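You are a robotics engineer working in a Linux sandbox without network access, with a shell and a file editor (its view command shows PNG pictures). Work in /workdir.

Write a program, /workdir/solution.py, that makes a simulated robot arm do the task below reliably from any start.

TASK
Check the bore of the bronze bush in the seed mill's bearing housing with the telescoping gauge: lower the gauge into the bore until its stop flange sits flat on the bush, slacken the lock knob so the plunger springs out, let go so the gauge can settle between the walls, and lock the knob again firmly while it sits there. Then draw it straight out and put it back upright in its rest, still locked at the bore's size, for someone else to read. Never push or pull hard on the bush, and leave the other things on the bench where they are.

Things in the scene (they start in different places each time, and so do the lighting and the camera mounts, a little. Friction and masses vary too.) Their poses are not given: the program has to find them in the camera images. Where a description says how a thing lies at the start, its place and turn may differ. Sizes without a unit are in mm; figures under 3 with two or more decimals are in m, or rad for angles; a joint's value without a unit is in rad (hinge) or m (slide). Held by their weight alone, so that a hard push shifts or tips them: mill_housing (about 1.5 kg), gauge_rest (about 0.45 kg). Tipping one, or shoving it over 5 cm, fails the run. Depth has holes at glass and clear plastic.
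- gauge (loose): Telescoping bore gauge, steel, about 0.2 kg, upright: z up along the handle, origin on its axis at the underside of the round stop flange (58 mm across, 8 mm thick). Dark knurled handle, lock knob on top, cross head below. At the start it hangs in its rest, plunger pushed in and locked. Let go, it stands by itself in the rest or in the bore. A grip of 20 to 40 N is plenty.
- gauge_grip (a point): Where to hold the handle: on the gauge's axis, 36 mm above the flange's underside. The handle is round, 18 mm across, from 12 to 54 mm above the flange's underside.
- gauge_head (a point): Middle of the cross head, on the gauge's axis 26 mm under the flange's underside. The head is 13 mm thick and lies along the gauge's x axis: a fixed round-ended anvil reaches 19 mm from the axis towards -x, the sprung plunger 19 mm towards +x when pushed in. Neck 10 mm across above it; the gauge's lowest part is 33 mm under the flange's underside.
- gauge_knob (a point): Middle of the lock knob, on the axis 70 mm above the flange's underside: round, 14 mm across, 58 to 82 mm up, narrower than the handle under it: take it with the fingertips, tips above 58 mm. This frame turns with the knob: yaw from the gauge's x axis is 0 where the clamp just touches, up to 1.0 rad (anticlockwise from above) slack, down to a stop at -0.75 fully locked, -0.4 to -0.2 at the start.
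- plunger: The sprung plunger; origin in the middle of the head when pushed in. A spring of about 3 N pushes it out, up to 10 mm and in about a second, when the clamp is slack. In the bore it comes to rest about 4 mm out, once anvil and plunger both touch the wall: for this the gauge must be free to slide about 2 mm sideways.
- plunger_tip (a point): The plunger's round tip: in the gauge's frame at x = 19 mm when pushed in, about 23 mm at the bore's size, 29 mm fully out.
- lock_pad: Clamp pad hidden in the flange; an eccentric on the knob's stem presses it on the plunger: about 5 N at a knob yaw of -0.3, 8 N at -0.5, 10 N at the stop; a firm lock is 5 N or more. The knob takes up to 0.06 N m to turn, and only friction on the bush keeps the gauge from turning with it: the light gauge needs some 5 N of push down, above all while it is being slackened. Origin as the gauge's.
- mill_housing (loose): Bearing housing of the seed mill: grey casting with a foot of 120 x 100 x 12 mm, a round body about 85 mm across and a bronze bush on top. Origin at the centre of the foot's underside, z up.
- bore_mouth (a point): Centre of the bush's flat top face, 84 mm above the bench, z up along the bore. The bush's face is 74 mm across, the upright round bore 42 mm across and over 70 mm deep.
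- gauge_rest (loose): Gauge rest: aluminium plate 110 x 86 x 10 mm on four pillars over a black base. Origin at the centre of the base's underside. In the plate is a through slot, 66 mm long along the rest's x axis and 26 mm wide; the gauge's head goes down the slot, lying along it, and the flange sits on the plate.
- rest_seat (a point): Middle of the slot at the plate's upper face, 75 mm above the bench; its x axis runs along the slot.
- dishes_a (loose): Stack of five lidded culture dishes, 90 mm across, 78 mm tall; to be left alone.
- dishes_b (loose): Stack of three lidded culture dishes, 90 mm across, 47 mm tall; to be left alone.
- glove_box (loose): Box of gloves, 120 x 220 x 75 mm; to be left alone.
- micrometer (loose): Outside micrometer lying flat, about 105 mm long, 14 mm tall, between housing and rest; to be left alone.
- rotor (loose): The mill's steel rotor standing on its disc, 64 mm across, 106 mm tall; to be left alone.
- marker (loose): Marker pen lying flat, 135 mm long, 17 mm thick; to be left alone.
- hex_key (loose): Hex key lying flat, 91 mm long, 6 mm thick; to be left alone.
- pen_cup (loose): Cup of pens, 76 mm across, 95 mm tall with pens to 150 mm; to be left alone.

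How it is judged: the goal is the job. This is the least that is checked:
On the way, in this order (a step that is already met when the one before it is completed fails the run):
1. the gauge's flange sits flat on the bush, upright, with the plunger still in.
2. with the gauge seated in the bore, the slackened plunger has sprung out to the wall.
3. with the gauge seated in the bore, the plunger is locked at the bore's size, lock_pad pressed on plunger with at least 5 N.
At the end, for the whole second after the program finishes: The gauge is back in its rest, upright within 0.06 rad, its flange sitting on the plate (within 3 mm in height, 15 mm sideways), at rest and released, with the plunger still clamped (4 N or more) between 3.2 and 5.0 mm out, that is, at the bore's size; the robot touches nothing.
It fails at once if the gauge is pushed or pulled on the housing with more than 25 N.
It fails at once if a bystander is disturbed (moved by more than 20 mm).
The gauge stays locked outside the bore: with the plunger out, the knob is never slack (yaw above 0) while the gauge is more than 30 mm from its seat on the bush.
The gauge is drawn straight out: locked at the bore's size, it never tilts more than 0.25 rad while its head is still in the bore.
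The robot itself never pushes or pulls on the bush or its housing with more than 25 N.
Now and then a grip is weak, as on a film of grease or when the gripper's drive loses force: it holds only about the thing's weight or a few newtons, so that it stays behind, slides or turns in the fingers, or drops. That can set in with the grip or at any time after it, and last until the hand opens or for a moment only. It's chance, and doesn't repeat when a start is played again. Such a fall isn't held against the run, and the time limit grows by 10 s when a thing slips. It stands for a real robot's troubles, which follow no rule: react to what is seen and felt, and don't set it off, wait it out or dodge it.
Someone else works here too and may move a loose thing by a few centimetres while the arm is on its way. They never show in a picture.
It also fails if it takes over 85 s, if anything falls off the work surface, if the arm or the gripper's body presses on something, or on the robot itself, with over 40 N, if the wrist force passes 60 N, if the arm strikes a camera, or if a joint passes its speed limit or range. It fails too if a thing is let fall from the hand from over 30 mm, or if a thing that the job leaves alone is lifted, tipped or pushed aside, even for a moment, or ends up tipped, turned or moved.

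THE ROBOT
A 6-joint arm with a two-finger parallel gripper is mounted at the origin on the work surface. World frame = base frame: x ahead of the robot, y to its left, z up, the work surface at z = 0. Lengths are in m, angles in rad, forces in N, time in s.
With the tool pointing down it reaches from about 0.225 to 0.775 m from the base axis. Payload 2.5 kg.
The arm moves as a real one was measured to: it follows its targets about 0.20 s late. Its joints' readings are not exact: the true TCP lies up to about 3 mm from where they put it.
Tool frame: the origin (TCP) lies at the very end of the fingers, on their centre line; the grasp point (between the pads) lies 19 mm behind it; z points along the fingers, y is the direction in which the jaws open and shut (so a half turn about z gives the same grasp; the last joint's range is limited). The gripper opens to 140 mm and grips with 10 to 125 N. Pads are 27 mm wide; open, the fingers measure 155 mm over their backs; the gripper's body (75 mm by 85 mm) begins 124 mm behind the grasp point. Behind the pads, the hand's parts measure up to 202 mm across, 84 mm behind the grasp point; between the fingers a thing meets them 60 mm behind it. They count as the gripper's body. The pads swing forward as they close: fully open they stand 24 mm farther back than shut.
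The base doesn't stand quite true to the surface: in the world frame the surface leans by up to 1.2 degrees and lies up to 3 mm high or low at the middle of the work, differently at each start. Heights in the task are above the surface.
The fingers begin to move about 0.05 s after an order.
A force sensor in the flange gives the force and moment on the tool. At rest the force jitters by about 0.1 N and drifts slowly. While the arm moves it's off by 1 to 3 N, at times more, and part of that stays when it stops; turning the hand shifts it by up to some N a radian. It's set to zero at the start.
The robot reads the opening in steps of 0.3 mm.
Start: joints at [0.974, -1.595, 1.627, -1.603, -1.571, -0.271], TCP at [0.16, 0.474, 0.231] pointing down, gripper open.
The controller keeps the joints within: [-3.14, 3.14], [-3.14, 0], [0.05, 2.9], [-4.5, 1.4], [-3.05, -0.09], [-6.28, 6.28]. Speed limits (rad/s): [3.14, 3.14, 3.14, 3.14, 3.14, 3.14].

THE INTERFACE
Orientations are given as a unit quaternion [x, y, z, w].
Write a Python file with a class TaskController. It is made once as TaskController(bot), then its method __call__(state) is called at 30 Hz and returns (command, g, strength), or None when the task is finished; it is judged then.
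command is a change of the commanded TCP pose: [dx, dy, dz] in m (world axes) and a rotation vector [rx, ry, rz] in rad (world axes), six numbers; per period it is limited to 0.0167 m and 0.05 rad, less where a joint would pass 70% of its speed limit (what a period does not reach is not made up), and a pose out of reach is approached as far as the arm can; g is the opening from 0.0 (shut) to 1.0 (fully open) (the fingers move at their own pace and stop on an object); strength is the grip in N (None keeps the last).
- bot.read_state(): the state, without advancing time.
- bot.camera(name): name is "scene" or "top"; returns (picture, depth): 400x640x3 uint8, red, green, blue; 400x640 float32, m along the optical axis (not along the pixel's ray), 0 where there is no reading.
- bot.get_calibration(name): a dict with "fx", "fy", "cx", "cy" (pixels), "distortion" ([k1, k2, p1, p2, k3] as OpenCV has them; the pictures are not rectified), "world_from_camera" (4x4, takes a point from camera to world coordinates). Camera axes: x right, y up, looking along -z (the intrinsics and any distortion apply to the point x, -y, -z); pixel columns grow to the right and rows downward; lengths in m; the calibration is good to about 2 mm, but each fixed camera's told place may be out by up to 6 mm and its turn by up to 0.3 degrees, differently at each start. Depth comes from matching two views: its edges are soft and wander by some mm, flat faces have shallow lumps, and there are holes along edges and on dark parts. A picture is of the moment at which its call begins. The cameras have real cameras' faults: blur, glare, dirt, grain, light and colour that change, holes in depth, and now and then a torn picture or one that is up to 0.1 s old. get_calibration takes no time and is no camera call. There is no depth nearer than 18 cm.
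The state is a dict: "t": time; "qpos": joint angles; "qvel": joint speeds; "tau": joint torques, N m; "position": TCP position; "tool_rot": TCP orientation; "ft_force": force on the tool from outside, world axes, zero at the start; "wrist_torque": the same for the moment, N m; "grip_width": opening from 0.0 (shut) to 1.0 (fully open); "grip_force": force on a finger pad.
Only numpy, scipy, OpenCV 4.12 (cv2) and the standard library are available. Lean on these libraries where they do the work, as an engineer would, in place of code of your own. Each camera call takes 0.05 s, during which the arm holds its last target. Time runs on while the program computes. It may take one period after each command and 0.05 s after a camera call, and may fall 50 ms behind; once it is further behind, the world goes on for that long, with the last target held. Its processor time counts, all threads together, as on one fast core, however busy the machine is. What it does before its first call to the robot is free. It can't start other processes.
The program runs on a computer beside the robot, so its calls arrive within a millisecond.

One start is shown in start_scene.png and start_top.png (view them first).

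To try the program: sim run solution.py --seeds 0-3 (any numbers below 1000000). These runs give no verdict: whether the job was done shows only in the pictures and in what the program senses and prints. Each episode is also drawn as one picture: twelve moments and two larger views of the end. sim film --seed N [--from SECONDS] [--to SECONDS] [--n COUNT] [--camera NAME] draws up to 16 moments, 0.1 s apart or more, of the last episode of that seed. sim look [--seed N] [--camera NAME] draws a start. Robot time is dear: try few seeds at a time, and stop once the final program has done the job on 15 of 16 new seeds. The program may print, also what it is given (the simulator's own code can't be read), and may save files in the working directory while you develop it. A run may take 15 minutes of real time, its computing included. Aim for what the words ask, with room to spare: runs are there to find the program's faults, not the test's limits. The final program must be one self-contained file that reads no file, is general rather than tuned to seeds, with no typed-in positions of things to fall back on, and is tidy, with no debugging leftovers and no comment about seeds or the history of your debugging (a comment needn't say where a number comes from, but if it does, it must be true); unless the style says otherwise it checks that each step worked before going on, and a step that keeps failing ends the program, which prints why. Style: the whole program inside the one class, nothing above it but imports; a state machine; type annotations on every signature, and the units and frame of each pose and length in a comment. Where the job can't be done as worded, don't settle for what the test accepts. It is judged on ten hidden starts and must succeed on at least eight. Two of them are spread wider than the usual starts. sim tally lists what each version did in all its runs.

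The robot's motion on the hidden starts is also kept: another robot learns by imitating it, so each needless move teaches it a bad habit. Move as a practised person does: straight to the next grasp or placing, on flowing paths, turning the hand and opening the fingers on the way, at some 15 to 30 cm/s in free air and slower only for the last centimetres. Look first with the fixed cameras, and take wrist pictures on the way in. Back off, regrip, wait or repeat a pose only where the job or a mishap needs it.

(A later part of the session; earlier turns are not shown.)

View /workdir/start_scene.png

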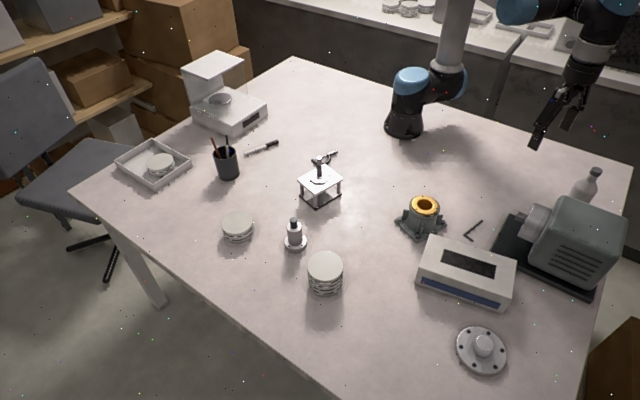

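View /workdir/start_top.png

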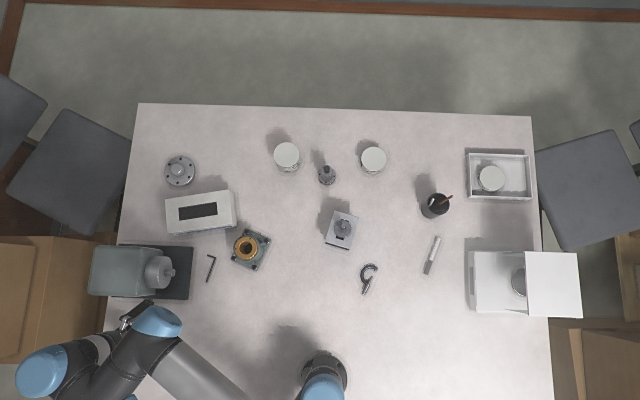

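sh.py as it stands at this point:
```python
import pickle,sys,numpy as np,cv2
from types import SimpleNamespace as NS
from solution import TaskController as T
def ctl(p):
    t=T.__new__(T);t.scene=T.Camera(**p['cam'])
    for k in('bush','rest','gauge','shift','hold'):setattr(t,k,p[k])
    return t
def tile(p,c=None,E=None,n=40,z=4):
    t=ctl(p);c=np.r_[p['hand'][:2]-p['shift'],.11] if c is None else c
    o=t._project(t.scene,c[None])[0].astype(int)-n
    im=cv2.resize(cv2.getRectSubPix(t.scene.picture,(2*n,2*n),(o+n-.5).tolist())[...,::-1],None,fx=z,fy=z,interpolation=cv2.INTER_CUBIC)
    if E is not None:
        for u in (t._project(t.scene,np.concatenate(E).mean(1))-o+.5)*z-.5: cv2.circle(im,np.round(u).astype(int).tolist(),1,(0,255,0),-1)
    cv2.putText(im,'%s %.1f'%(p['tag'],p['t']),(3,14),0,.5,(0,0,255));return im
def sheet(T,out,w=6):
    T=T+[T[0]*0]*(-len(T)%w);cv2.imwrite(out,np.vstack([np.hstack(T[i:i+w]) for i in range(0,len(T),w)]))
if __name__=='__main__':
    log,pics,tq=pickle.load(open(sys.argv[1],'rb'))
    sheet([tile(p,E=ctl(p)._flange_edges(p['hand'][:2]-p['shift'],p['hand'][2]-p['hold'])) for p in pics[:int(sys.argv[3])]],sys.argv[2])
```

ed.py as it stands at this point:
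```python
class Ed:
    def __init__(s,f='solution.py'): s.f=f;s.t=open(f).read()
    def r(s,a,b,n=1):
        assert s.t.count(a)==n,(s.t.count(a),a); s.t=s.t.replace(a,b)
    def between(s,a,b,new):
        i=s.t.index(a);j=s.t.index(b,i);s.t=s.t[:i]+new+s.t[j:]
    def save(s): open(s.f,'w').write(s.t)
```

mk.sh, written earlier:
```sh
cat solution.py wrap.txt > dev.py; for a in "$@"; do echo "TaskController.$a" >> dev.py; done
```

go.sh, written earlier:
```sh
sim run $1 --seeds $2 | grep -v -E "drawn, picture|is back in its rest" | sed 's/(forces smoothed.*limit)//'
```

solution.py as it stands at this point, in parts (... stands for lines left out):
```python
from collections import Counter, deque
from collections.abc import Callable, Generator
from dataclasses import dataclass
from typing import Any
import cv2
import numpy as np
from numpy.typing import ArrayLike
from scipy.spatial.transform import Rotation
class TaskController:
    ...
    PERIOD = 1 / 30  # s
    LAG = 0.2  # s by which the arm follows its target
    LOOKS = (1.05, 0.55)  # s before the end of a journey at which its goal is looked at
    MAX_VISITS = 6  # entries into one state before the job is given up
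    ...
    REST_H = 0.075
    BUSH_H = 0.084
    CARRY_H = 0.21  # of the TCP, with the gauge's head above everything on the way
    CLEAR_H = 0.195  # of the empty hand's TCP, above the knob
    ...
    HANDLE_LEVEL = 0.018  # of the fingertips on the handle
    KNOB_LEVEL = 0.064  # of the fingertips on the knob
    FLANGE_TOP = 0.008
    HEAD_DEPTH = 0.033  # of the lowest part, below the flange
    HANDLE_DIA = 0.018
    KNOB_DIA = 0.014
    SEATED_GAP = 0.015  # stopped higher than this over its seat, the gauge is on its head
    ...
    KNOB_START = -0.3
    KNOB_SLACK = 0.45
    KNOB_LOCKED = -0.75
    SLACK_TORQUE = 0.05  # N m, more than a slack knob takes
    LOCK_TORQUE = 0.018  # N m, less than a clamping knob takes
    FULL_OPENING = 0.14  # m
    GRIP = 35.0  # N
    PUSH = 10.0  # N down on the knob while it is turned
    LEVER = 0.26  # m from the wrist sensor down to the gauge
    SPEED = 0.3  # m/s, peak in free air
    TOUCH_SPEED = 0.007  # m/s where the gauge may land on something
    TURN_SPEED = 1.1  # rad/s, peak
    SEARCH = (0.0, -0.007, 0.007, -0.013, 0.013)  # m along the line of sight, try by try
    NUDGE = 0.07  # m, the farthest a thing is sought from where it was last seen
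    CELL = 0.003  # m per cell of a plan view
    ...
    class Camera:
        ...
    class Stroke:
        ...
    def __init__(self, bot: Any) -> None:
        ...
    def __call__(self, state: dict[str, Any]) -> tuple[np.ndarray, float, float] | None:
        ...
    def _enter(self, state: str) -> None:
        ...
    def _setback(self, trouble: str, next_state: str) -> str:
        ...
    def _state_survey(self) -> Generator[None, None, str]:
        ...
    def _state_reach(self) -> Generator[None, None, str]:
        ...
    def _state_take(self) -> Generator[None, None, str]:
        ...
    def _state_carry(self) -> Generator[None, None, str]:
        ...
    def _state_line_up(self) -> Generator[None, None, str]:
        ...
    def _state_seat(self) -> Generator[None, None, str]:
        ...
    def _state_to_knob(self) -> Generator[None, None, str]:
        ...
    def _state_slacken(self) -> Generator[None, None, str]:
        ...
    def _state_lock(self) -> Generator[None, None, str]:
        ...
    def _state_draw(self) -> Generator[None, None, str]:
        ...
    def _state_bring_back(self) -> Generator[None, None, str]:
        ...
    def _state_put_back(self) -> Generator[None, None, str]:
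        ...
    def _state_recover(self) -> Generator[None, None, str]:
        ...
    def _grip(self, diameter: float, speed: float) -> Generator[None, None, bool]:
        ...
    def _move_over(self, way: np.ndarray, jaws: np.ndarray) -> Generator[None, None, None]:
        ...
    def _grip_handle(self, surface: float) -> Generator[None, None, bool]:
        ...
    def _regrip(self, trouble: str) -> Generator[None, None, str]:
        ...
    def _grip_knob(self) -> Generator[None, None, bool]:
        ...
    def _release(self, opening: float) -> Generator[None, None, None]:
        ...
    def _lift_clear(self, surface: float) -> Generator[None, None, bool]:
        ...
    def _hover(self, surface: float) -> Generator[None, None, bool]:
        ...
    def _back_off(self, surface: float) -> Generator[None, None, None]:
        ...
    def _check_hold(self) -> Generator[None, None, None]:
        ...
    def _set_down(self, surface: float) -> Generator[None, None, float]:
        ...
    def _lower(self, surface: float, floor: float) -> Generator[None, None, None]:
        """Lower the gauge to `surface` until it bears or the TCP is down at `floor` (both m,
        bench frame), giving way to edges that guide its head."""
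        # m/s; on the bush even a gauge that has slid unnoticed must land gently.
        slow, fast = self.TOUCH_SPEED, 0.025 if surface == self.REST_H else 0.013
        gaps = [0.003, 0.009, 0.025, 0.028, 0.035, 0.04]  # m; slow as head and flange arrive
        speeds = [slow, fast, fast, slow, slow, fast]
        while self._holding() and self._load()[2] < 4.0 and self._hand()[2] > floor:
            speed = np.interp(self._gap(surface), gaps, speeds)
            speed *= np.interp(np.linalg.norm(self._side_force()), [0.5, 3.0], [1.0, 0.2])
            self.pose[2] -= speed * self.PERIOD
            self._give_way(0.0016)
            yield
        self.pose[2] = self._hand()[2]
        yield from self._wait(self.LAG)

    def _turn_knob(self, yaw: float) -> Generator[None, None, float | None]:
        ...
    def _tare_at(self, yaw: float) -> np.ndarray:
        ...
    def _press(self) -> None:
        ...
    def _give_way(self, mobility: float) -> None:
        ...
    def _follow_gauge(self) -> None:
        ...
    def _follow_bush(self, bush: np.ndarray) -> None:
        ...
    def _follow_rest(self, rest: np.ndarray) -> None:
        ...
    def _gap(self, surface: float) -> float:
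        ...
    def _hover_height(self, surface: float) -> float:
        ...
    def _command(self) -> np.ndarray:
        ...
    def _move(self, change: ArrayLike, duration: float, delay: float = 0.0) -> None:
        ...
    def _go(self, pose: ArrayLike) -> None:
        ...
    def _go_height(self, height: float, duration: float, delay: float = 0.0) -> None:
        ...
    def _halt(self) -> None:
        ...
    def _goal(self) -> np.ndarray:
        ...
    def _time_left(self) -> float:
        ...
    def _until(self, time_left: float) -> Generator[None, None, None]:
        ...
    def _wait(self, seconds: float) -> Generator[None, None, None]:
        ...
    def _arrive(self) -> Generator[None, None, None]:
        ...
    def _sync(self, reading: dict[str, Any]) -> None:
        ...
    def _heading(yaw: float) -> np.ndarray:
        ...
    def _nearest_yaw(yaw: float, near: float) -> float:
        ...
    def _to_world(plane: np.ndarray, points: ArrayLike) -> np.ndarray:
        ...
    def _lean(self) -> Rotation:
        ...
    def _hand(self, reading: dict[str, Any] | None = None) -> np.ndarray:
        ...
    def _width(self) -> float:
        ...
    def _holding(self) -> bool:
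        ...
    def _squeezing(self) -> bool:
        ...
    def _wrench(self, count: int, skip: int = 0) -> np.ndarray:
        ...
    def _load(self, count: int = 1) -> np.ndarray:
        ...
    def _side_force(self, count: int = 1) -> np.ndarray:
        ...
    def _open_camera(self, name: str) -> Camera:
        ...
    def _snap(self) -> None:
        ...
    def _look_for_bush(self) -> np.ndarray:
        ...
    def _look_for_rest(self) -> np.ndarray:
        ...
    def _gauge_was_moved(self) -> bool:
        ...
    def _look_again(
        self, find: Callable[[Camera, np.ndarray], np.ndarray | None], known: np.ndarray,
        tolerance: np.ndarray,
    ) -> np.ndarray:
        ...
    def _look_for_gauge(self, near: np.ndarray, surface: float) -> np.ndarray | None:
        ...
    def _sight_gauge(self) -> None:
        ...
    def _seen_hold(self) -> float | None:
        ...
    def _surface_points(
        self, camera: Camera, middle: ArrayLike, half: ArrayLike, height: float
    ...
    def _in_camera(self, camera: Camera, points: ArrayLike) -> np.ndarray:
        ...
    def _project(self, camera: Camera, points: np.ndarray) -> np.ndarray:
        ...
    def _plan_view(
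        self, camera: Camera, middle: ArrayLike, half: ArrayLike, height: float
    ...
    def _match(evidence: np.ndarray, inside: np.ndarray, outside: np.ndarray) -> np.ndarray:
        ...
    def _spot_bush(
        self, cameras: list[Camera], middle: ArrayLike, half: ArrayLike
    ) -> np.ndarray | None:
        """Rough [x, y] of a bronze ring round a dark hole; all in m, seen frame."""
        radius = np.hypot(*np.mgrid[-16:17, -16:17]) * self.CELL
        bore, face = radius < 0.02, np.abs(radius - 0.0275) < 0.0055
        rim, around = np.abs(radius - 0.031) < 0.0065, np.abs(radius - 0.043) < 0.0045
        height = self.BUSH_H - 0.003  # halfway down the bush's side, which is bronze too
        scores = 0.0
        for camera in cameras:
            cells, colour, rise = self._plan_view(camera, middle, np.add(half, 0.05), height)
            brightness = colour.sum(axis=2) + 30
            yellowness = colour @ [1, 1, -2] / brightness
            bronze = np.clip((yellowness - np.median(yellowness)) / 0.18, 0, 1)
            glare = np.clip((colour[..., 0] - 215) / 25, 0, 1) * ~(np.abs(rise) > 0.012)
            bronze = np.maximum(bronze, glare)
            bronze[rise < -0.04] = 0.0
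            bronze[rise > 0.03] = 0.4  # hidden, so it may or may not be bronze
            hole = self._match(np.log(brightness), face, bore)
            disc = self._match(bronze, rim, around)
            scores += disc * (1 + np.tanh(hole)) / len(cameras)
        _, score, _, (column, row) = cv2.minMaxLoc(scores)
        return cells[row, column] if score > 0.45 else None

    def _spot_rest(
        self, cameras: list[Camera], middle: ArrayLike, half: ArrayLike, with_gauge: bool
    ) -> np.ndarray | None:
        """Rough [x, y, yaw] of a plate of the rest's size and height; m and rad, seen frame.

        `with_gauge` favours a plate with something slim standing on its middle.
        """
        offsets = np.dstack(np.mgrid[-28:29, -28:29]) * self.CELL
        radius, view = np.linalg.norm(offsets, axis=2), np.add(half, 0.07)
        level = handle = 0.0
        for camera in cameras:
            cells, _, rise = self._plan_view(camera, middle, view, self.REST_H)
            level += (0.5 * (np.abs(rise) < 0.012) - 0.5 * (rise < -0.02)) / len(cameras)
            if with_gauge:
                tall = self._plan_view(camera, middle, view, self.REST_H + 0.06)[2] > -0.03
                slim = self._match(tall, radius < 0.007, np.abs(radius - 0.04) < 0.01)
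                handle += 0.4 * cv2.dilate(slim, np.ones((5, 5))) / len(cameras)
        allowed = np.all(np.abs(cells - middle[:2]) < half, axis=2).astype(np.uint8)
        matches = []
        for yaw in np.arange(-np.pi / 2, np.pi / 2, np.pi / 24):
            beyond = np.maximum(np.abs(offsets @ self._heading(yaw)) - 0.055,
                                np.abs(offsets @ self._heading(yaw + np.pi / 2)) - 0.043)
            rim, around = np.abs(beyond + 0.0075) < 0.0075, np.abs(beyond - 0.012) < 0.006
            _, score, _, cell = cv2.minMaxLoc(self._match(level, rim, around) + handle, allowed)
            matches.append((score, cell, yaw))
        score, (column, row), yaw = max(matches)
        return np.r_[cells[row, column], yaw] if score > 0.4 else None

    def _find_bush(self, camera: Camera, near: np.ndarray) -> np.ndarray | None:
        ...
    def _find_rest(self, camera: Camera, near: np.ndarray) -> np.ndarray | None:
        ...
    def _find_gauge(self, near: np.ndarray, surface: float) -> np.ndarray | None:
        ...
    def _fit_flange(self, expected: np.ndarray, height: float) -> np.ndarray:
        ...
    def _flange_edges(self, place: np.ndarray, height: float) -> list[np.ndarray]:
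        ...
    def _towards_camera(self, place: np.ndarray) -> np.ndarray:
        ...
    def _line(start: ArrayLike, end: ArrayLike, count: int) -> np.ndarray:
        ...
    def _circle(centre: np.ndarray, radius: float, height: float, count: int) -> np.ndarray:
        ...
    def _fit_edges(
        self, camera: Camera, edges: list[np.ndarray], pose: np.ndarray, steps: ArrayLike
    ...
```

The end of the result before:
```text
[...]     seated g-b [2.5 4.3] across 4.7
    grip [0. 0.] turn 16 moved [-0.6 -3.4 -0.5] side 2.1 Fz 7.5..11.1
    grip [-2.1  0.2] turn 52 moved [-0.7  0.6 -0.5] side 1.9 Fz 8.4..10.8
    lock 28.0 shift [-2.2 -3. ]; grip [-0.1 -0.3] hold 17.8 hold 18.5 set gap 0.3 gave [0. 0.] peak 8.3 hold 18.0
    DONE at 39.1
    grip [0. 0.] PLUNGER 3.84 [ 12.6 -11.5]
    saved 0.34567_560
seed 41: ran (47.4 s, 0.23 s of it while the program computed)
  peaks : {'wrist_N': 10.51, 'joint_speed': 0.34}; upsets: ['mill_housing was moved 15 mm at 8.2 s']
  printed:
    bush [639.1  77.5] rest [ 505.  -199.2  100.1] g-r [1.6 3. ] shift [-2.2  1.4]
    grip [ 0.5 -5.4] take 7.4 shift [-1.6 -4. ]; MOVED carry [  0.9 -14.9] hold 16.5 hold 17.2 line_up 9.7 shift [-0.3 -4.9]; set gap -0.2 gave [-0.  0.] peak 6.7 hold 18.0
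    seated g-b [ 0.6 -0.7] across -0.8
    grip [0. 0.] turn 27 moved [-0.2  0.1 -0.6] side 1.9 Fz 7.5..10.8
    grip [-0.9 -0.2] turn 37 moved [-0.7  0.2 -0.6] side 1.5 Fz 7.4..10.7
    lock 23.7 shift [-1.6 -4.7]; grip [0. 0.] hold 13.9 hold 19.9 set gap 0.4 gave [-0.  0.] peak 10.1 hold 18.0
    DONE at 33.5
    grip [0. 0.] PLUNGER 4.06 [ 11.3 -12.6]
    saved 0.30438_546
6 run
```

```bash
cd /workdir; python3 - <<'E'
from sh import *
import glob
np.set_printoptions(precision=1,suppress=True,linewidth=220)
for k in('560','8955','9833','262'):
    log,pics,_=pickle.load(open(glob.glob(f'data/r_*_{k}.pkl')[0],'rb'));last=0
    for i,l in enumerate(log):
        if l['tag'] in('seat','put_back') and l['ft_force'][2]-l['tare'][2]>4 and l['t']>last+1:
            last=l['t'];A=np.array([np.r_[m['ft_force'],m['wrist_torque']]-m['tare'] for m in log[i-4:i+3]])
            print(k,'%.1f'%(log[i+1]['pose'][2]*1e3-18-(84 if l['tag']=='seat' else 75)),'Fz',A[:,2],'x',-A[:,4]/.26,'y',A[:,3]/.26)
O=[]
R={}
for f in sorted(glob.glob('data/r_*.pkl')):
    pics=pickle.load(open(f,'rb'))[1]
    if pics:R[f[7:14]]=pics[0]
for k,p in R.items():
    t=ctl(p);b=t._find_bush(t.scene,t.bush)
    if 2<np.linalg.norm(b-t.bush)*1e3<6 or k in('0.34567','0.32303'):
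        print(k,(b-t.bush)*1e3)
        for c in(t.bush,b):O.append(tile(p,np.r_[t.bush,.08],[t._circle(c,.037,.084,24),t._circle(c,.021,.084,16)],n=22,z=9))
for p in [p for p in pickle.load(open('data/r_0.34567_560.pkl','rb'))[1] if p['tag']=='line_up']:
    t=ctl(p);h=p['hand'];f=t._fit_flange(h[:2]-t.shift,h[2]-.018);O.append(tile(p,np.r_[t.bush,.11],t._flange_edges(f,h[2]-.018),n=22,z=9))
sheet(O,'a.png',4)
E
```

View /workdir/a.png

```text
560 30.3 Fz [2.9 3.5 3.9 3.8 4.2 4.4 4. ] x [0.8 1.2 1.7 2.2 2.7 3.2 3.5] y [ 0.1  0.1  0.1  0.  -0.1 -0.1 -0.2]
560 33.0 Fz [0.7 0.6 1.8 3.9 5.7 7.2 8.4] x [-0.2 -0.2 -0.2 -0.5 -0.9 -1.3 -1.6] y [-0.1  0.   0.1  0.6  0.9  1.2  1.4]
560 0.9 Fz [0.7 0.6 0.7 0.5 4.9 6.7 8.3] x [ 0.1  0.   0.   0.1 -0.9 -1.3 -1.7] y [ 0.   0.   0.  -0.   0.6  0.6  0.8]
560 0.3 Fz [-0.4 -0.6 -0.5 -0.1  4.7  6.5  8.3] x [ 0.   0.1 -0.  -0.1 -1.3 -1.8 -2.1] y [ 0.   0.   0.1  0.1 -0.3 -0.5 -0.7]
8955 32.2 Fz [0.6 0.6 0.6 1.7 4.1 5.7 7.4] x [-0.  -0.   0.  -0.2 -1.  -1.2 -1.5] y [-0.1 -0.1  0.  -0.1 -0.2 -0.4 -0.4]
8955 29.2 Fz [1.  1.6 2.  3.2 4.2 5.  5.7] x [ 0.1  0.  -0.3 -0.6 -1.1 -1.8 -2.3] y [-0.   0.  -0.1 -0.2 -0.4 -0.4 -0.7]
8955 32.3 Fz [0.6 0.5 0.7 2.5 5.5 7.3 9. ] x [-0.1 -0.1 -0.2 -0.4 -1.1 -1.5 -1.9] y [-0.  -0.  -0.1 -0.1 -0.2 -0.3 -0.4]
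8955 -0.2 Fz [-0.  -0.  -0.8 -0.1  4.6  6.6  8.3] x [ 0.2  0.1  0.1  0.1 -0.6 -0.9 -1.1] y [ 0.   0.   0.   0.  -0.2 -0.3 -0.4]
8955 0.3 Fz [0.4 0.2 0.2 0.7 4.8 6.4 7.9] x [-0.  -0.1 -0.  -0.  -0.8 -1.3 -1.6] y [-0.   0.   0.   0.1  0.7  1.   1.2]
9833 47.3 Fz [0.8 1.2 1.4 2.3 4.2 5.4 6.2] x [-0.2 -0.4 -0.6 -0.9 -1.5 -1.9 -2.4] y [-0.1 -0.1 -0.1  0.  -0.   0.  -0. ]
9833 17.6 Fz [1.1 1.  1.3 1.2 4.4 6.3 7.7] x [ 0.2  0.1  0.1  0.  -0.2 -0.5 -0.5] y [-0.1 -0.1 -0.1 -0.1  0.2  0.6  0.8]
9833 0.7 Fz [-0.3  0.4  0.2  0.   5.   6.7  8.7] x [-0.  -0.1 -0.  -0.1 -1.2 -1.6 -2. ] y [ 0.  -0.  -0.   0.   0.   0.  -0.1]
262 -0.0 Fz [0.9 0.8 0.3 3.7 5.3 7.  8.1] x [-0.1 -0.  -0.  -1.  -1.1 -1.5 -1.7] y [-0.1  0.  -0.   0.4  0.1  0.2  0. ]
262 31.6 Fz [0.8 2.3 3.  3.4 4.  4.8 4.7] x [ 0.1 -0.1 -0.  -0.1 -0.1 -0.1  0.1] y [-0.2 -0.8 -1.3 -1.7 -2.2 -2.7 -3.1]
262 31.5 Fz [0.8 1.9 2.7 3.2 4.2 4.  4.6] x [-0.1 -0.1 -0.2 -0.2 -0.2 -0.1  0.1] y [-0.2 -0.6 -1.1 -1.5 -2.  -2.5 -2.9]
262 32.8 Fz [0.5 0.3 0.3 1.5 4.9 7.2 7.9] x [-0.1 -0.  -0.  -0.4 -1.4 -2.2 -2.1] y [0.  0.  0.  0.1 0.6 1.1 0.9]
262 32.8 Fz [0.8 0.7 1.4 2.4 4.5 6.3 7.8] x [-0.1  0.  -0.1  0.  -0.4 -0.8 -1.1] y [0.  0.1 0.1 0.2 0.6 0.9 1.2]
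262 32.8 Fz [ 0.6  0.7  0.6  2.7  5.9  8.3 10.4] x [ 0.   0.   0.  -0.3 -1.6 -2.6 -3.3] y [ 0.   0.1 -0.   0.1  0.8  1.3  1.7]
262 32.8 Fz [0.8 1.  0.7 2.8 5.7 7.7 9.2] x [ 0.2  0.   0.1  0.1 -0.7 -1.4 -1.8] y [-0.1 -0.1 -0.1 -0.1  0.3  0.7  0.9]
0.29568 [-4.6 -0.4]
0.32303 [0.  0.5]
0.34292 [-1.1 -2.6]
0.34567 [0. 0.]
```

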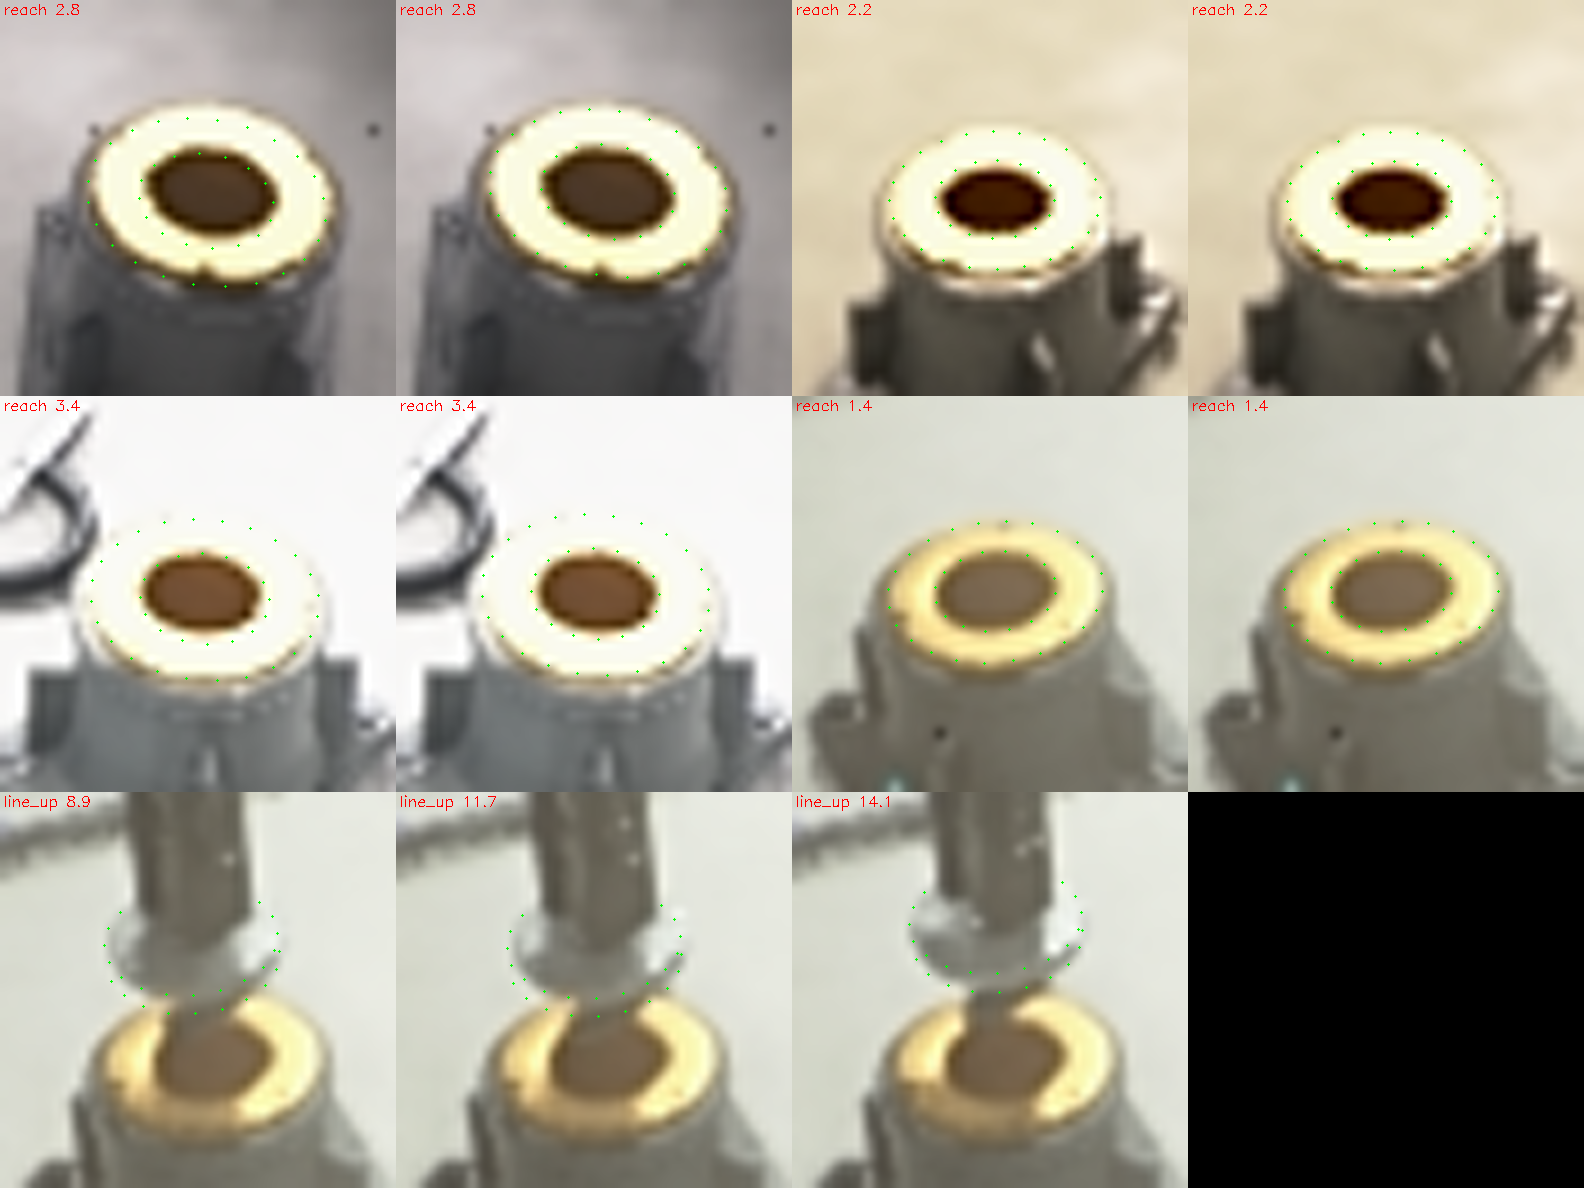

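```bash
cd /workdir; python3 - <<'E'
from ed import Ed
e=Ed()
e.between("        while self._holding() and self._load()[2] < 4.0","            self._give_way(0.0016)",'''        while self._holding() and self._hand()[2] > floor:
            push, resistance = self._load()[2], np.linalg.norm(self._side_force())  # N
            entering = self._gap(surface) > self.SEATED_GAP
            if push > (7.5 if entering else 4.0):
                break
            if entering:
                resistance = max(resistance, push - 1.0)
            speed = np.interp(self._gap(surface), gaps, speeds)
            self.pose[2] -= speed * np.interp(resistance, [0.5, 3.0], [1.0, 0.25]) * self.PERIOD
''')
e.r('''        _, score, _, (column, row) = cv2.minMaxLoc(scores)
''','''        allowed = np.all(np.abs(cells - middle[:2]) < half, axis=2).astype(np.uint8)
        _, score, _, (column, row) = cv2.minMaxLoc(scores, allowed)
''')
e.save()
E
sed -n 1,560p solution.py; sh mk.sh; sh go.sh dev.py 40
```

```text
from collections import Counter, deque
from collections.abc import Callable, Generator
from dataclasses import dataclass
from typing import Any

import cv2
import numpy as np
from numpy.typing import ArrayLike
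from scipy.spatial.transform import Rotation


class TaskController:
    """Sets the telescoping gauge to the bush's bore and puts it back in its rest.

    A state machine: each `_state_*` method is a generator that yields once per
    control period and returns the name of the next state.

    Units are m, rad, N, N m and s throughout. Frames:
      world  the robot's base frame.
      bench  the world frame leaned to fit the bench: x, y along the surface, h above
             it. A hand pose is the TCP's [x, y, h, yaw], fingers square to the
             bench, jaws moving at right angles to the heading `yaw`.
      seen   the bench frame as one camera has it (the scene camera unless said
             otherwise). It is some mm off; touch and sight of the held gauge tell
             by how much.
    """

    PERIOD = 1 / 30  # s
    LAG = 0.2  # s by which the arm follows its target
    LOOKS = (1.05, 0.55)  # s before the end of a journey at which its goal is looked at
    MAX_VISITS = 6  # entries into one state before the job is given up

    # Heights, m, bench frame.
    REST_H = 0.075
    BUSH_H = 0.084
    CARRY_H = 0.21  # of the TCP, with the gauge's head above everything on the way
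    CLEAR_H = 0.195  # of the empty hand's TCP, above the knob

    # The gauge, m; levels along its axis, upwards from the flange's underside.
    HANDLE_LEVEL = 0.018  # of the fingertips on the handle
    KNOB_LEVEL = 0.064  # of the fingertips on the knob
    FLANGE_TOP = 0.008
    HEAD_DEPTH = 0.033  # of the lowest part, below the flange
    HANDLE_DIA = 0.018
    KNOB_DIA = 0.014
    SEATED_GAP = 0.015  # stopped higher than this over its seat, the gauge is on its head

    # Knob yaw, rad, gauge frame.
    KNOB_START = -0.3
    KNOB_SLACK = 0.45
    KNOB_LOCKED = -0.75
    SLACK_TORQUE = 0.05  # N m, more than a slack knob takes
    LOCK_TORQUE = 0.018  # N m, less than a clamping knob takes

    FULL_OPENING = 0.14  # m
    GRIP = 35.0  # N
    PUSH = 10.0  # N down on the knob while it is turned
    LEVER = 0.26  # m from the wrist sensor down to the gauge
    SPEED = 0.3  # m/s, peak in free air
    TOUCH_SPEED = 0.007  # m/s where the gauge may land on something
    TURN_SPEED = 1.1  # rad/s, peak
    SEARCH = (0.0, -0.007, 0.007, -0.013, 0.013)  # m along the line of sight, try by try
    NUDGE = 0.07  # m, the farthest a thing is sought from where it was last seen
    CELL = 0.003  # m per cell of a plan view

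    @dataclass
    class Camera:
        """A fixed camera and its latest picture."""

        name: str
        matrix: np.ndarray  # intrinsics, pixels
        distortion: np.ndarray
        axes: np.ndarray  # OpenCV's camera axes as columns, world frame
        eye: np.ndarray  # m, world frame
        picture: np.ndarray
        depth: np.ndarray  # m along the optical axis
        plane: np.ndarray  # the bench as z = plane @ [x, y, 1], m, world frame

    @dataclass
    class Stroke:
        """A smooth change of the hand pose; overlapping strokes add up to a curve."""

        change: np.ndarray  # [x, y, h, yaw], m and rad, bench frame
        duration: float  # s
        elapsed: float  # s, negative until it begins
        share: float = 0.0  # of the change made so far

    def __init__(self, bot: Any) -> None:
        cv2.setNumThreads(1)
        self.bot = bot
        self.readings: deque[dict[str, Any]] = deque(maxlen=30)
        self.visits: Counter[str] = Counter()
        self.state = "survey"
        self.steps = self._state_survey()
        self.trouble = ""

        self.scene: TaskController.Camera | None = None
        self.plane = np.zeros(3)  # the bench as z = plane @ [x, y, 1], m, world frame
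        self.bush = np.zeros(2)  # [x, y], m, seen frame
        self.rest = np.zeros(3)  # [x, y, yaw of the slot], m and rad, seen frame
        self.gauge = np.zeros(2)  # [x, y] where it last stood, m, seen frame
        self.shift = np.zeros(2)  # [x, y] from the seen frame to the bench frame, m
        self.rest_shift = np.zeros(2)  # the same, as felt at the rest
        self.doubt = np.eye(2)  # covariance of the gauge's [x, y], m^2, bench frame
        self.head_yaw = 0.0  # heading of the gauge's head, rad, bench frame
        self.hold = self.HANDLE_LEVEL  # m from the flange's underside up to the TCP
        self.slipped = False  # the grip has failed since it was made, so `hold` is in doubt
        self.misses = 0  # tries at the bore that landed beside it
        self.seat_h = self.BUSH_H  # the bush's face as felt, m, bench frame
        self.knob = self.KNOB_START  # reckoned knob yaw, rad, gauge frame
        self.sized = False  # locked at the bore's size

        self.pose: np.ndarray | None = None  # wanted hand pose, m and rad, bench frame
        self.strokes: list[TaskController.Stroke] = []
        self.opening = self.FULL_OPENING  # wanted, m
        self.tare = np.zeros(6)  # force and moment on the free hand, N and N m, world
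        self.tares: dict[float, np.ndarray] = {}  # the same over the bush, by hand yaw
        self.hand_in_picture = np.zeros(4)  # pose at the last picture, m and rad, bench frame
        self._sync(bot.read_state())

    def __call__(self, state: dict[str, Any]) -> tuple[np.ndarray, float, float] | None:
        self.readings.append(state)
        self.slipped |= not self._squeezing()
        while self.state not in ("done", "failed"):
            try:
                next(self.steps)
                return self._command(), self.opening / self.FULL_OPENING, self.GRIP
            except StopIteration as end:
                self._enter(end.value)
        return None

    def _enter(self, state: str) -> None:
        self.visits[state] += 1
        if state == "failed" or self.visits[state] > self.MAX_VISITS:
            print(f"Giving up after '{self.state}': {self.trouble}.")
            state = "failed"
        elif state == "done":
            print("The gauge is back in its rest, locked at the bore's size.")
        else:
            self.steps = getattr(self, f"_state_{state}")()
        self.state = state

    def _setback(self, trouble: str, next_state: str) -> str:
        self.trouble = trouble
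        print(f"{self.readings[-1]['t']:.1f} s, {self.state}: {trouble}")
        return next_state

    # ------------------------------------------------------------------ states

    def _state_survey(self) -> Generator[None, None, str]:
        """Find bench, bush, rest and gauge with both cameras."""
        self.scene, top = self._open_camera("scene"), self._open_camera("top")
        cameras = [self.scene, top]
        middle, half = (0.5, 0.0), (0.3, 0.52)  # the arm's reach ahead, m, bench frame
        bush = self._spot_bush(cameras, middle, half)
        rest = self._spot_rest(cameras, middle, half, with_gauge=True)
        if bush is not None and rest is not None:
            bush, rest = self._find_bush(self.scene, bush), self._find_rest(self.scene, rest)
        gauge = None if rest is None else self._find_gauge(rest, self.REST_H)
        if bush is None or gauge is None:
            yield from self._wait(0.2)
            return self._setback("cannot see both the bush and the gauge in its rest", "survey")
        self.bush, self.rest, self.gauge = bush, rest, gauge

        # The cameras err independently, so the truth is likeliest midway between them.
        pairs = (bush, self._find_bush(top, bush)), (rest, self._find_rest(top, rest))
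        gaps = [(other - own)[:2] for own, other in pairs if other is not None]
        if gaps:
            self.shift = np.clip(np.mean(gaps, axis=0) / 2, -0.01, 0.01)
        # The bench's height is nearer to zero than the cameras can tell.
        self.plane = (self.scene.plane + top.plane) / 2
        self.plane[2] -= 0.7 * self.plane @ [*middle, 1]
        self.pose = self._hand()
        return "reach"

    def _state_reach(self) -> Generator[None, None, str]:
        """Bring the open fingers down around the handle of the gauge in its rest."""
        self.opening = 0.09
        self._follow_gauge()
        for time_left in self.LOOKS:
            yield from self._until(time_left)
            if self._gauge_was_moved():
                self._follow_gauge()
        self._go_height(self.REST_H + self.HANDLE_LEVEL, 1.1, self._time_left() - 0.4)
        yield from self._until(0.55)
        if self._gauge_was_moved():
            self._halt()
            self._go_height(self.CLEAR_H, 0.4)
            yield from self._until(0.2)
            return self._setback("the rest was moved from under the hand", "reach")
        yield from self._until(0.2)
        self.opening = 0.05
        self.doubt = np.eye(2) * 0.004**2
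        return "take"

    def _state_take(self) -> Generator[None, None, str]:
        """Grip the handle and lift the head out through the middle of the slot."""
        if not (yield from self._grip_handle(self.REST_H)):
            return (yield from self._regrip("no firm grip on the handle"))
        self.shift = self.rest_shift = self._goal()[:2] - self.gauge
        across = self._heading(self.head_yaw + np.pi / 2)
        self._move([*across * (across @ (self.rest[:2] - self.gauge)), 0, 0], 0.3)
        self._go_height(self.CARRY_H, 1.1, 0.05)
        if not (yield from self._lift_clear(self.REST_H)):
            self.gauge = self.pose[:2] - self.shift
            return (yield from self._regrip("the gauge slipped or stuck as it was lifted"))
        return "carry"

    def _state_carry(self) -> Generator[None, None, str]:
        """Bring the head over the bore."""
        self._follow_bush(self.bush)
        for time_left in self.LOOKS:
            yield from self._until(time_left)
            self._follow_bush(self._look_for_bush())
        if not (yield from self._hover(self.BUSH_H)):
            return self._setback("the gauge fell on the way to the bush", "recover")
        return "line_up"

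    def _state_line_up(self) -> Generator[None, None, str]:
        """Line the gauge up with the bore, seeing both in one picture."""
        bush = self._look_for_bush()
        if bush is not self.bush:
            self.misses = 0
            self._follow_bush(bush)
            yield from self._arrive()
            bush = self._look_for_bush()
        yield from self._check_hold()
        self._sight_gauge()
        self.bush = bush
        search = self._towards_camera(bush) * self.SEARCH[self.misses % len(self.SEARCH)]
        self._go([*bush + self.shift + search, *self._goal()[2:]])
        yield from self._until(0.4)
        return "seat"

    def _state_seat(self) -> Generator[None, None, str]:
        """Lower the gauge into the bore until its flange sits on the bush, and let go."""
        gap = yield from self._set_down(self.BUSH_H)
        if not self._holding():
            return self._setback("the gauge slipped out above the bore", "recover")
        if gap > self.SEATED_GAP:
            self.misses += 1
            yield from self._back_off(self.BUSH_H)
            return self._setback("the head landed beside the bore", "line_up")
        self.seat_h = self.BUSH_H + (gap if abs(gap) < 0.004 and not self.slipped else 0.0)
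        self.tares = {self.pose[3]: self.tare}
        yield from self._release(0.036)
        return "to_knob"

    def _state_to_knob(self) -> Generator[None, None, str]:
        """Bring the fingertips to the knob and see where the gauge sits on the bush."""
        # Turned on the way, the jaws can feel where the gauge stands along its head.
        self._go([*self._goal()[:2], self.seat_h + self.KNOB_LEVEL, self.head_yaw + 0.6])
        yield from self._until(0.0)
        gauge = self._look_for_gauge(self.bush, self.BUSH_H)
        if gauge is None:
            return self._setback("the gauge does not stand on the bush", "recover")
        self.gauge = gauge
        return "slacken"

    def _state_slacken(self) -> Generator[None, None, str]:
        """Centre the gauge by its knob, slacken the knob and let the gauge settle."""
        torque = None
        if (yield from self._grip_knob()):
            across = self._heading(self.head_yaw + np.pi / 2)
            self._move([*0.8 * across * (across @ (self.bush - self.gauge)), 0, 0], 0.2)
            self.gauge = self.bush
            torque = yield from self._turn_knob(self.KNOB_SLACK)
        if torque is None:
            return self._setback("the fingers slipped on the knob", "slacken")
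        if torque > self.SLACK_TORQUE:
            self.knob -= 0.25
            return self._setback("the knob is still tight", "slacken")
        yield from self._wait(0.3)
        return "lock"

    def _state_lock(self) -> Generator[None, None, str]:
        """Lock the knob without shifting the settled gauge."""
        along = self._heading(self.head_yaw)
        self.doubt = self.doubt + np.outer(along, along) * 0.0015**2
        torque = None
        if (yield from self._grip_knob()):
            torque = yield from self._turn_knob(self.KNOB_LOCKED)
        if torque is None:
            return self._setback("the fingers slipped on the knob", "lock")
        if torque < self.LOCK_TORQUE:
            self.knob += 0.25
            return self._setback("the knob does not tighten", "lock")
        self.sized = True
        self.shift = self._goal()[:2] - self.bush
        return "draw"

    def _state_draw(self) -> Generator[None, None, str]:
        """Take the handle and draw the gauge out along the bore's axis."""
        if not (yield from self._grip_handle(self.seat_h)):
            return (yield from self._regrip("no firm grip on the handle"))
        self._move([0, 0, self.HEAD_DEPTH, 0], 1.0)
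        self._go_height(self.CARRY_H, 1.0, 0.55)
        if not (yield from self._lift_clear(self.seat_h)):
            return (yield from self._regrip("the gauge slipped or stuck as it was drawn"))
        return "bring_back"

    def _state_bring_back(self) -> Generator[None, None, str]:
        """Bring the head over the slot, lying along it."""
        self._follow_rest(self.rest)
        for time_left in self.LOOKS:
            yield from self._until(time_left)
            self._follow_rest(self._look_for_rest())
        if not (yield from self._hover(self.REST_H)):
            return self._setback("the gauge fell on the way to the rest", "recover")
        return "put_back"

    def _state_put_back(self) -> Generator[None, None, str]:
        """Seat the flange on the plate, let go and see that the gauge stands there."""
        tries = self.visits["put_back"] - 1
        rest = self._look_for_rest()
        yield from self._check_hold()
        if tries:
            self._sight_gauge()
            self.rest_shift = self.shift
        self._follow_rest(rest)
        if self.strokes:
            yield from self._arrive()
        gap = yield from self._set_down(self.REST_H)
        if self._holding() and gap > self.SEATED_GAP:
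            yield from self._back_off(self.REST_H)
            # If a fresh look does not help, the gauge has turned: try either side.
            self.head_yaw += 0.4 * tries * (-1) ** tries
            return self._setback("the head does not go down the slot", "put_back")
        yield from self._release(0.06)
        self._go_height(self.CLEAR_H, 0.8)
        yield from self._arrive()
        if self._look_for_gauge(self.rest, self.REST_H) is None:
            return self._setback("the gauge does not stand in its rest", "recover")
        return "done"

    def _state_recover(self) -> Generator[None, None, str]:
        """With the hand empty and clear, see where the gauge is and go on from there."""
        yield from self._release(0.05)
        self._go_height(max(self.CLEAR_H, self.pose[2]), 0.7)
        yield from self._arrive()
        rest = self._look_for_rest()
        gauge = self._look_for_gauge(rest, self.REST_H)
        if gauge is not None:
            self.rest, self.gauge = rest, gauge
            return "done" if self.sized else "reach"
        gauge = self._look_for_gauge(self.bush, self.BUSH_H)
        if gauge is not None:
            self.doubt = self.doubt + np.eye(2) * 0.001**2
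            self._go([*gauge + self.shift, self.pose[2], self.head_yaw])
            yield from self._until(0.3)
            return "draw" if self.sized else "to_knob"
        return self._setback("the gauge stands neither in its rest nor in the bore", "failed")

    # ---------------------------------------------------------------- handling

    def _grip(self, diameter: float, speed: float) -> Generator[None, None, bool]:
        """Close at `speed` (m/s) on a round part of `diameter` (m); True if held firmly.

        The opening at which the first pad touches tells how far the part stands off
        the hand's middle, and the hand moves over before it squeezes, so as not to shove it.
        """
        jaws = self._heading(self.pose[3] + np.pi / 2)
        while self._width() > diameter and self.opening > 0:
            self.opening -= speed * self.PERIOD
            self.tare = self._wrench(4, skip=1)
            yield
            if self.readings[-1]["grip_force"] > 0.002 or abs(self._side_force() @ jaws) > 0.25:
                break
        offset = max(self._width() - diameter, 0.0) / 2  # m along the jaws
        gain = self.doubt @ jaws / (jaws @ self.doubt @ jaws + 0.0002**2)
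        self.doubt = self.doubt - np.outer(gain, jaws @ self.doubt)
        if offset > 0.0002:
            yield from self._move_over(gain * offset, jaws)
        while self.opening > diameter - 0.002:
            self.opening -= 2 * speed * self.PERIOD
            yield
        self.opening = 0.0
        yield from self._wait(0.2)
        self.slipped = False
        return abs(self._width() - diameter + 0.002) < 0.002 and self._squeezing()

    def _move_over(self, way: np.ndarray, jaws: np.ndarray) -> Generator[None, None, None]:
        """Stop closing and move by plus or minus `way` ([x, y], m, bench frame), towards the
        pad that touched; `jaws` is the unit vector to the pad on the plus side."""
        self.opening = self._width()
        # Once the part has bounced off the pad, the sensor shows the recoil instead.
        vote = self._side_force() @ jaws * (self.readings[-1]["grip_force"] - 0.05)
        yield
        vote += self._side_force() @ jaws * (self.readings[-1]["grip_force"] - 0.05)
        side = np.sign(vote)
        self._move([*side * way, 0, 0], 0.2)
        yield from self._wait(0.1)
        for _ in self._wait(self.LAG):
            if self.readings[-1]["grip_force"] > 0.1 and side * self._side_force(2) @ jaws < -0.3:
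                self._move([*-2 * side * way, 0, 0], 0.25)  # it resists, so it is the other side
                yield from self._arrive()
                return
            yield

    def _grip_handle(self, surface: float) -> Generator[None, None, bool]:
        """Take the gauge standing on `surface` (m, bench frame); True if held firmly."""
        self._go([*self._goal()[:2], surface + self.HANDLE_LEVEL, self.head_yaw])
        yield from self._arrive()
        self.hold = self.HANDLE_LEVEL
        return (yield from self._grip(self.HANDLE_DIA, 0.032))

    def _regrip(self, trouble: str) -> Generator[None, None, str]:
        """Open for another try at this state, unless the gauge has left the fingers."""
        if not self._holding():
            return self._setback(trouble, "recover")
        yield from self._release(0.034)
        return self._setback(trouble, self.state)

    def _grip_knob(self) -> Generator[None, None, bool]:
        """Take the knob with the fingertips; True if held firmly, else let go again."""
        self._go_height(self.seat_h + self.KNOB_LEVEL, 0.1)
        yield from self._arrive()
        held = yield from self._grip(self.KNOB_DIA, 0.022)
        self.tares[self.pose[3]] = self.tare
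        if not held:
            yield from self._release(0.028)
        return held

    def _release(self, opening: float) -> Generator[None, None, None]:
        """Open to `opening` (m) and stay where the load had bent the arm to."""
        self.opening = opening
        self.doubt = self.doubt + np.eye(2) * 0.0004**2
        self._halt()
        yield from self._wait(0.15)

    def _lift_clear(self, surface: float) -> Generator[None, None, bool]:
        """Watch the lift off `surface` (m, bench frame); True if the gauge came along.

        A gauge that slips or sticks is set down again if it will go.
        """
        # By this height a gauge that stays behind has its handle out of the fingers.
        clear = self.pose[2] + 0.048  # m, bench frame
        while not self.slipped and self._width() > self.KNOB_DIA and self._load()[2] > -12.0:
            if self._hand()[2] > clear:
                return True
            self._give_way(0.0008)
            yield
        self.slipped = True
        self._halt()
        if self._gap(surface) > self.SEATED_GAP:
            yield from self._wait(self.LAG)
            yield from self._check_hold()
        if self._gap(surface) > 0.003:
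            yield from self._lower(surface, surface + self.hold)
        if self._gap(surface) < self.SEATED_GAP or not self._holding():
            return False
        self._go_height(self.CARRY_H + self.hold - self.HANDLE_LEVEL, 1.0)
        yield from self._until(0.3)
        return True

    def _hover(self, surface: float) -> Generator[None, None, bool]:
        """End the journey with the head just over `surface` (m, bench frame); True if the
        gauge is still held."""
        yield from self._check_hold()
        if self._holding():
            self._go_height(self._hover_height(surface), 0.8, self._time_left() - 0.5)
            yield from self._arrive()
        return self._holding()

    def _back_off(self, surface: float) -> Generator[None, None, None]:
        """Lift the head just clear of `surface` (m, bench frame) again."""
        self._go_height(max(self._hover_height(surface), self.pose[2] + 0.008), 0.4)
        yield from self._arrive()

    def _check_hold(self) -> Generator[None, None, None]:
        """If a slip was felt or shows in the last picture, stop and see how far it went."""
        hold = self._seen_hold()
        if not self.slipped and (hold is None or abs(hold - self.hold) < 0.01):
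            return
        yield from self._arrive()
        holds = []
        for _ in range(3):
            self._snap()
            holds.append(self._seen_hold() or self.hold)
        if abs(np.median(holds) - self.hold) > 0.008:
            self.hold, self.slipped = float(np.median(holds)), True

    def _set_down(self, surface: float) -> Generator[None, None, float]:
        """Lower the hanging gauge until it bears; returns the flange's height (m) above
        `surface` (m, bench frame)."""
        self.tare = self._wrench(3)
        yield from self._lower(surface, surface + self.HANDLE_LEVEL - 0.008)
        return self._gap(surface)

    def _lower(self, surface: float, floor: float) -> Generator[None, None, None]:
        """Lower the gauge to `surface` until it bears or the TCP is down at `floor` (both m,
        bench frame), giving way to edges that guide its head."""
        # m/s; on the bush even a gauge that has slid unnoticed must land gently.
        slow, fast = self.TOUCH_SPEED, 0.025 if surface == self.REST_H else 0.013
        gaps = [0.003, 0.009, 0.025, 0.028, 0.035, 0.04]  # m; slow as head and flange arrive
        speeds = [slow, fast, fast, slow, slow, fast]
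        while self._holding() and self._hand()[2] > floor:
            push, resistance = self._load()[2], np.linalg.norm(self._side_force())  # N
            entering = self._gap(surface) > self.SEATED_GAP
            if push > (7.5 if entering else 4.0):
                break
            if entering:
                resistance = max(resistance, push - 1.0)
            speed = np.interp(self._gap(surface), gaps, speeds)
            self.pose[2] -= speed * np.interp(resistance, [0.5, 3.0], [1.0, 0.25]) * self.PERIOD
            self._give_way(0.0016)
            yield
        self.pose[2] = self._hand()[2]
        yield from self._wait(self.LAG)

    def _turn_knob(self, yaw: float) -> Generator[None, None, float | None]:
        """Turn the held knob to `yaw` (rad, gauge frame) while pressing down, and let go.

        Returns the torque (N m) that the last part of the turn took, or None if the
        grip was weak: fingers that cannot keep up the push cannot turn the knob either.
        """
        lowest = self._hand()[2] - 0.002  # m, bench frame
        yield from self._until(0.0)
        for _ in self._wait(3.0):
            if self._load(2)[2] > 0.7 * self.PUSH or self._hand()[2] < lowest:
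                break
            self._press()
            yield
        knob_from_hand = self.knob - self._hand()[3]
        duration = max(1.5 * abs(yaw - self.knob) / self.TURN_SPEED, 0.5)
        self._move([0, 0, 0, yaw - self.knob], duration)
        last_part = []  # (hand yaw, force and moment)
        for _ in self._wait(duration + self.LAG):
            hand = self._hand()
            if self._load()[2] < 0.45 * self.PUSH or hand[2] < lowest or self.slipped:
                yield from self._release(0.028)
                return None
            self.knob = knob_from_hand + hand[3]
            if abs(yaw - self.knob) < 0.25:
                last_part.append((hand[3], self._wrench(1)))
            self._press()
            yield
        yield from self._release(0.028)
        yield from self._wait(0.1)
        self.tares[self.pose[3]] = self._wrench(4)
        load = np.mean([wrench - self._tare_at(at) for at, wrench in last_part], axis=0)
        return float(-np.sign(yaw) * self._lean().inv().apply(load[3:])[2])

    def _tare_at(self, yaw: float) -> np.ndarray:
        """The wrist sensor's zero (N and N m, world axes), which changes with the hand's yaw."""
        yaws = sorted(self.tares)
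        table = np.array([self.tares[each] for each in yaws])
        return np.array([np.interp(yaw, yaws, column) for column in table.T])

    def _press(self) -> None:
        """One period of pushing down with PUSH and with no force sideways."""
        self.tare = np.r_[self.tare[:3], self._tare_at(self._hand()[3])[3:]]
        self.pose[2] -= 0.00025 * (self.PUSH - self._load()[2]) * self.PERIOD
        self._give_way(0.001)

    def _give_way(self, mobility: float) -> None:
        """One period of yielding to the sideways force, at `mobility` m/s per N."""
        force = self._side_force()
        excess = np.clip(force - np.clip(force, -0.2, 0.2), -4.0, 4.0)
        self.pose[:2] += mobility * excess * self.PERIOD
seed 40: ran (55.2 s, 0.25 s of it while the program computed)
  peaks : {'wrist_N': 10.99, 'joint_speed': 0.34}
  printed:
    bush [ 564.2 -185.1] rest [ 527.3  287.8 -153.6] g-r [ 4.6 -0.3] shift [-3.6 -4.4]
    grip [-0.6 -3.9] take 5.8 shift [-4.2 -8.3]; hold 17.3 hold 19.8 line_up 9.0 shift [-6.4 -6.4]; set gap 0.9 gave [ 3.8 -0. ] peak 7.8 hold 18.0
    seated g-b [6.5 5.4] across 6.3
    grip [0. 0.] turn 23 moved [-0.  -4.7 -0.5] side 2.2 Fz 7.8..10.6
    grip [-1.   0.1] turn 38 moved [-2.3  3.2 -0.6] side 4.2 Fz 8.4..11.7
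    lock 23.3 shift [-5.4 -8.1]; grip [0.1 0.3] hold 19.1 hold 17.8 set gap 0.3 gave [0. 0.] peak 8.1 hold 18.0
    DONE at 34.4
    grip [0. 0.] PLUNGER -11.22 [ 17.5 -21.7]
    saved 0.34567_682
1 run
```

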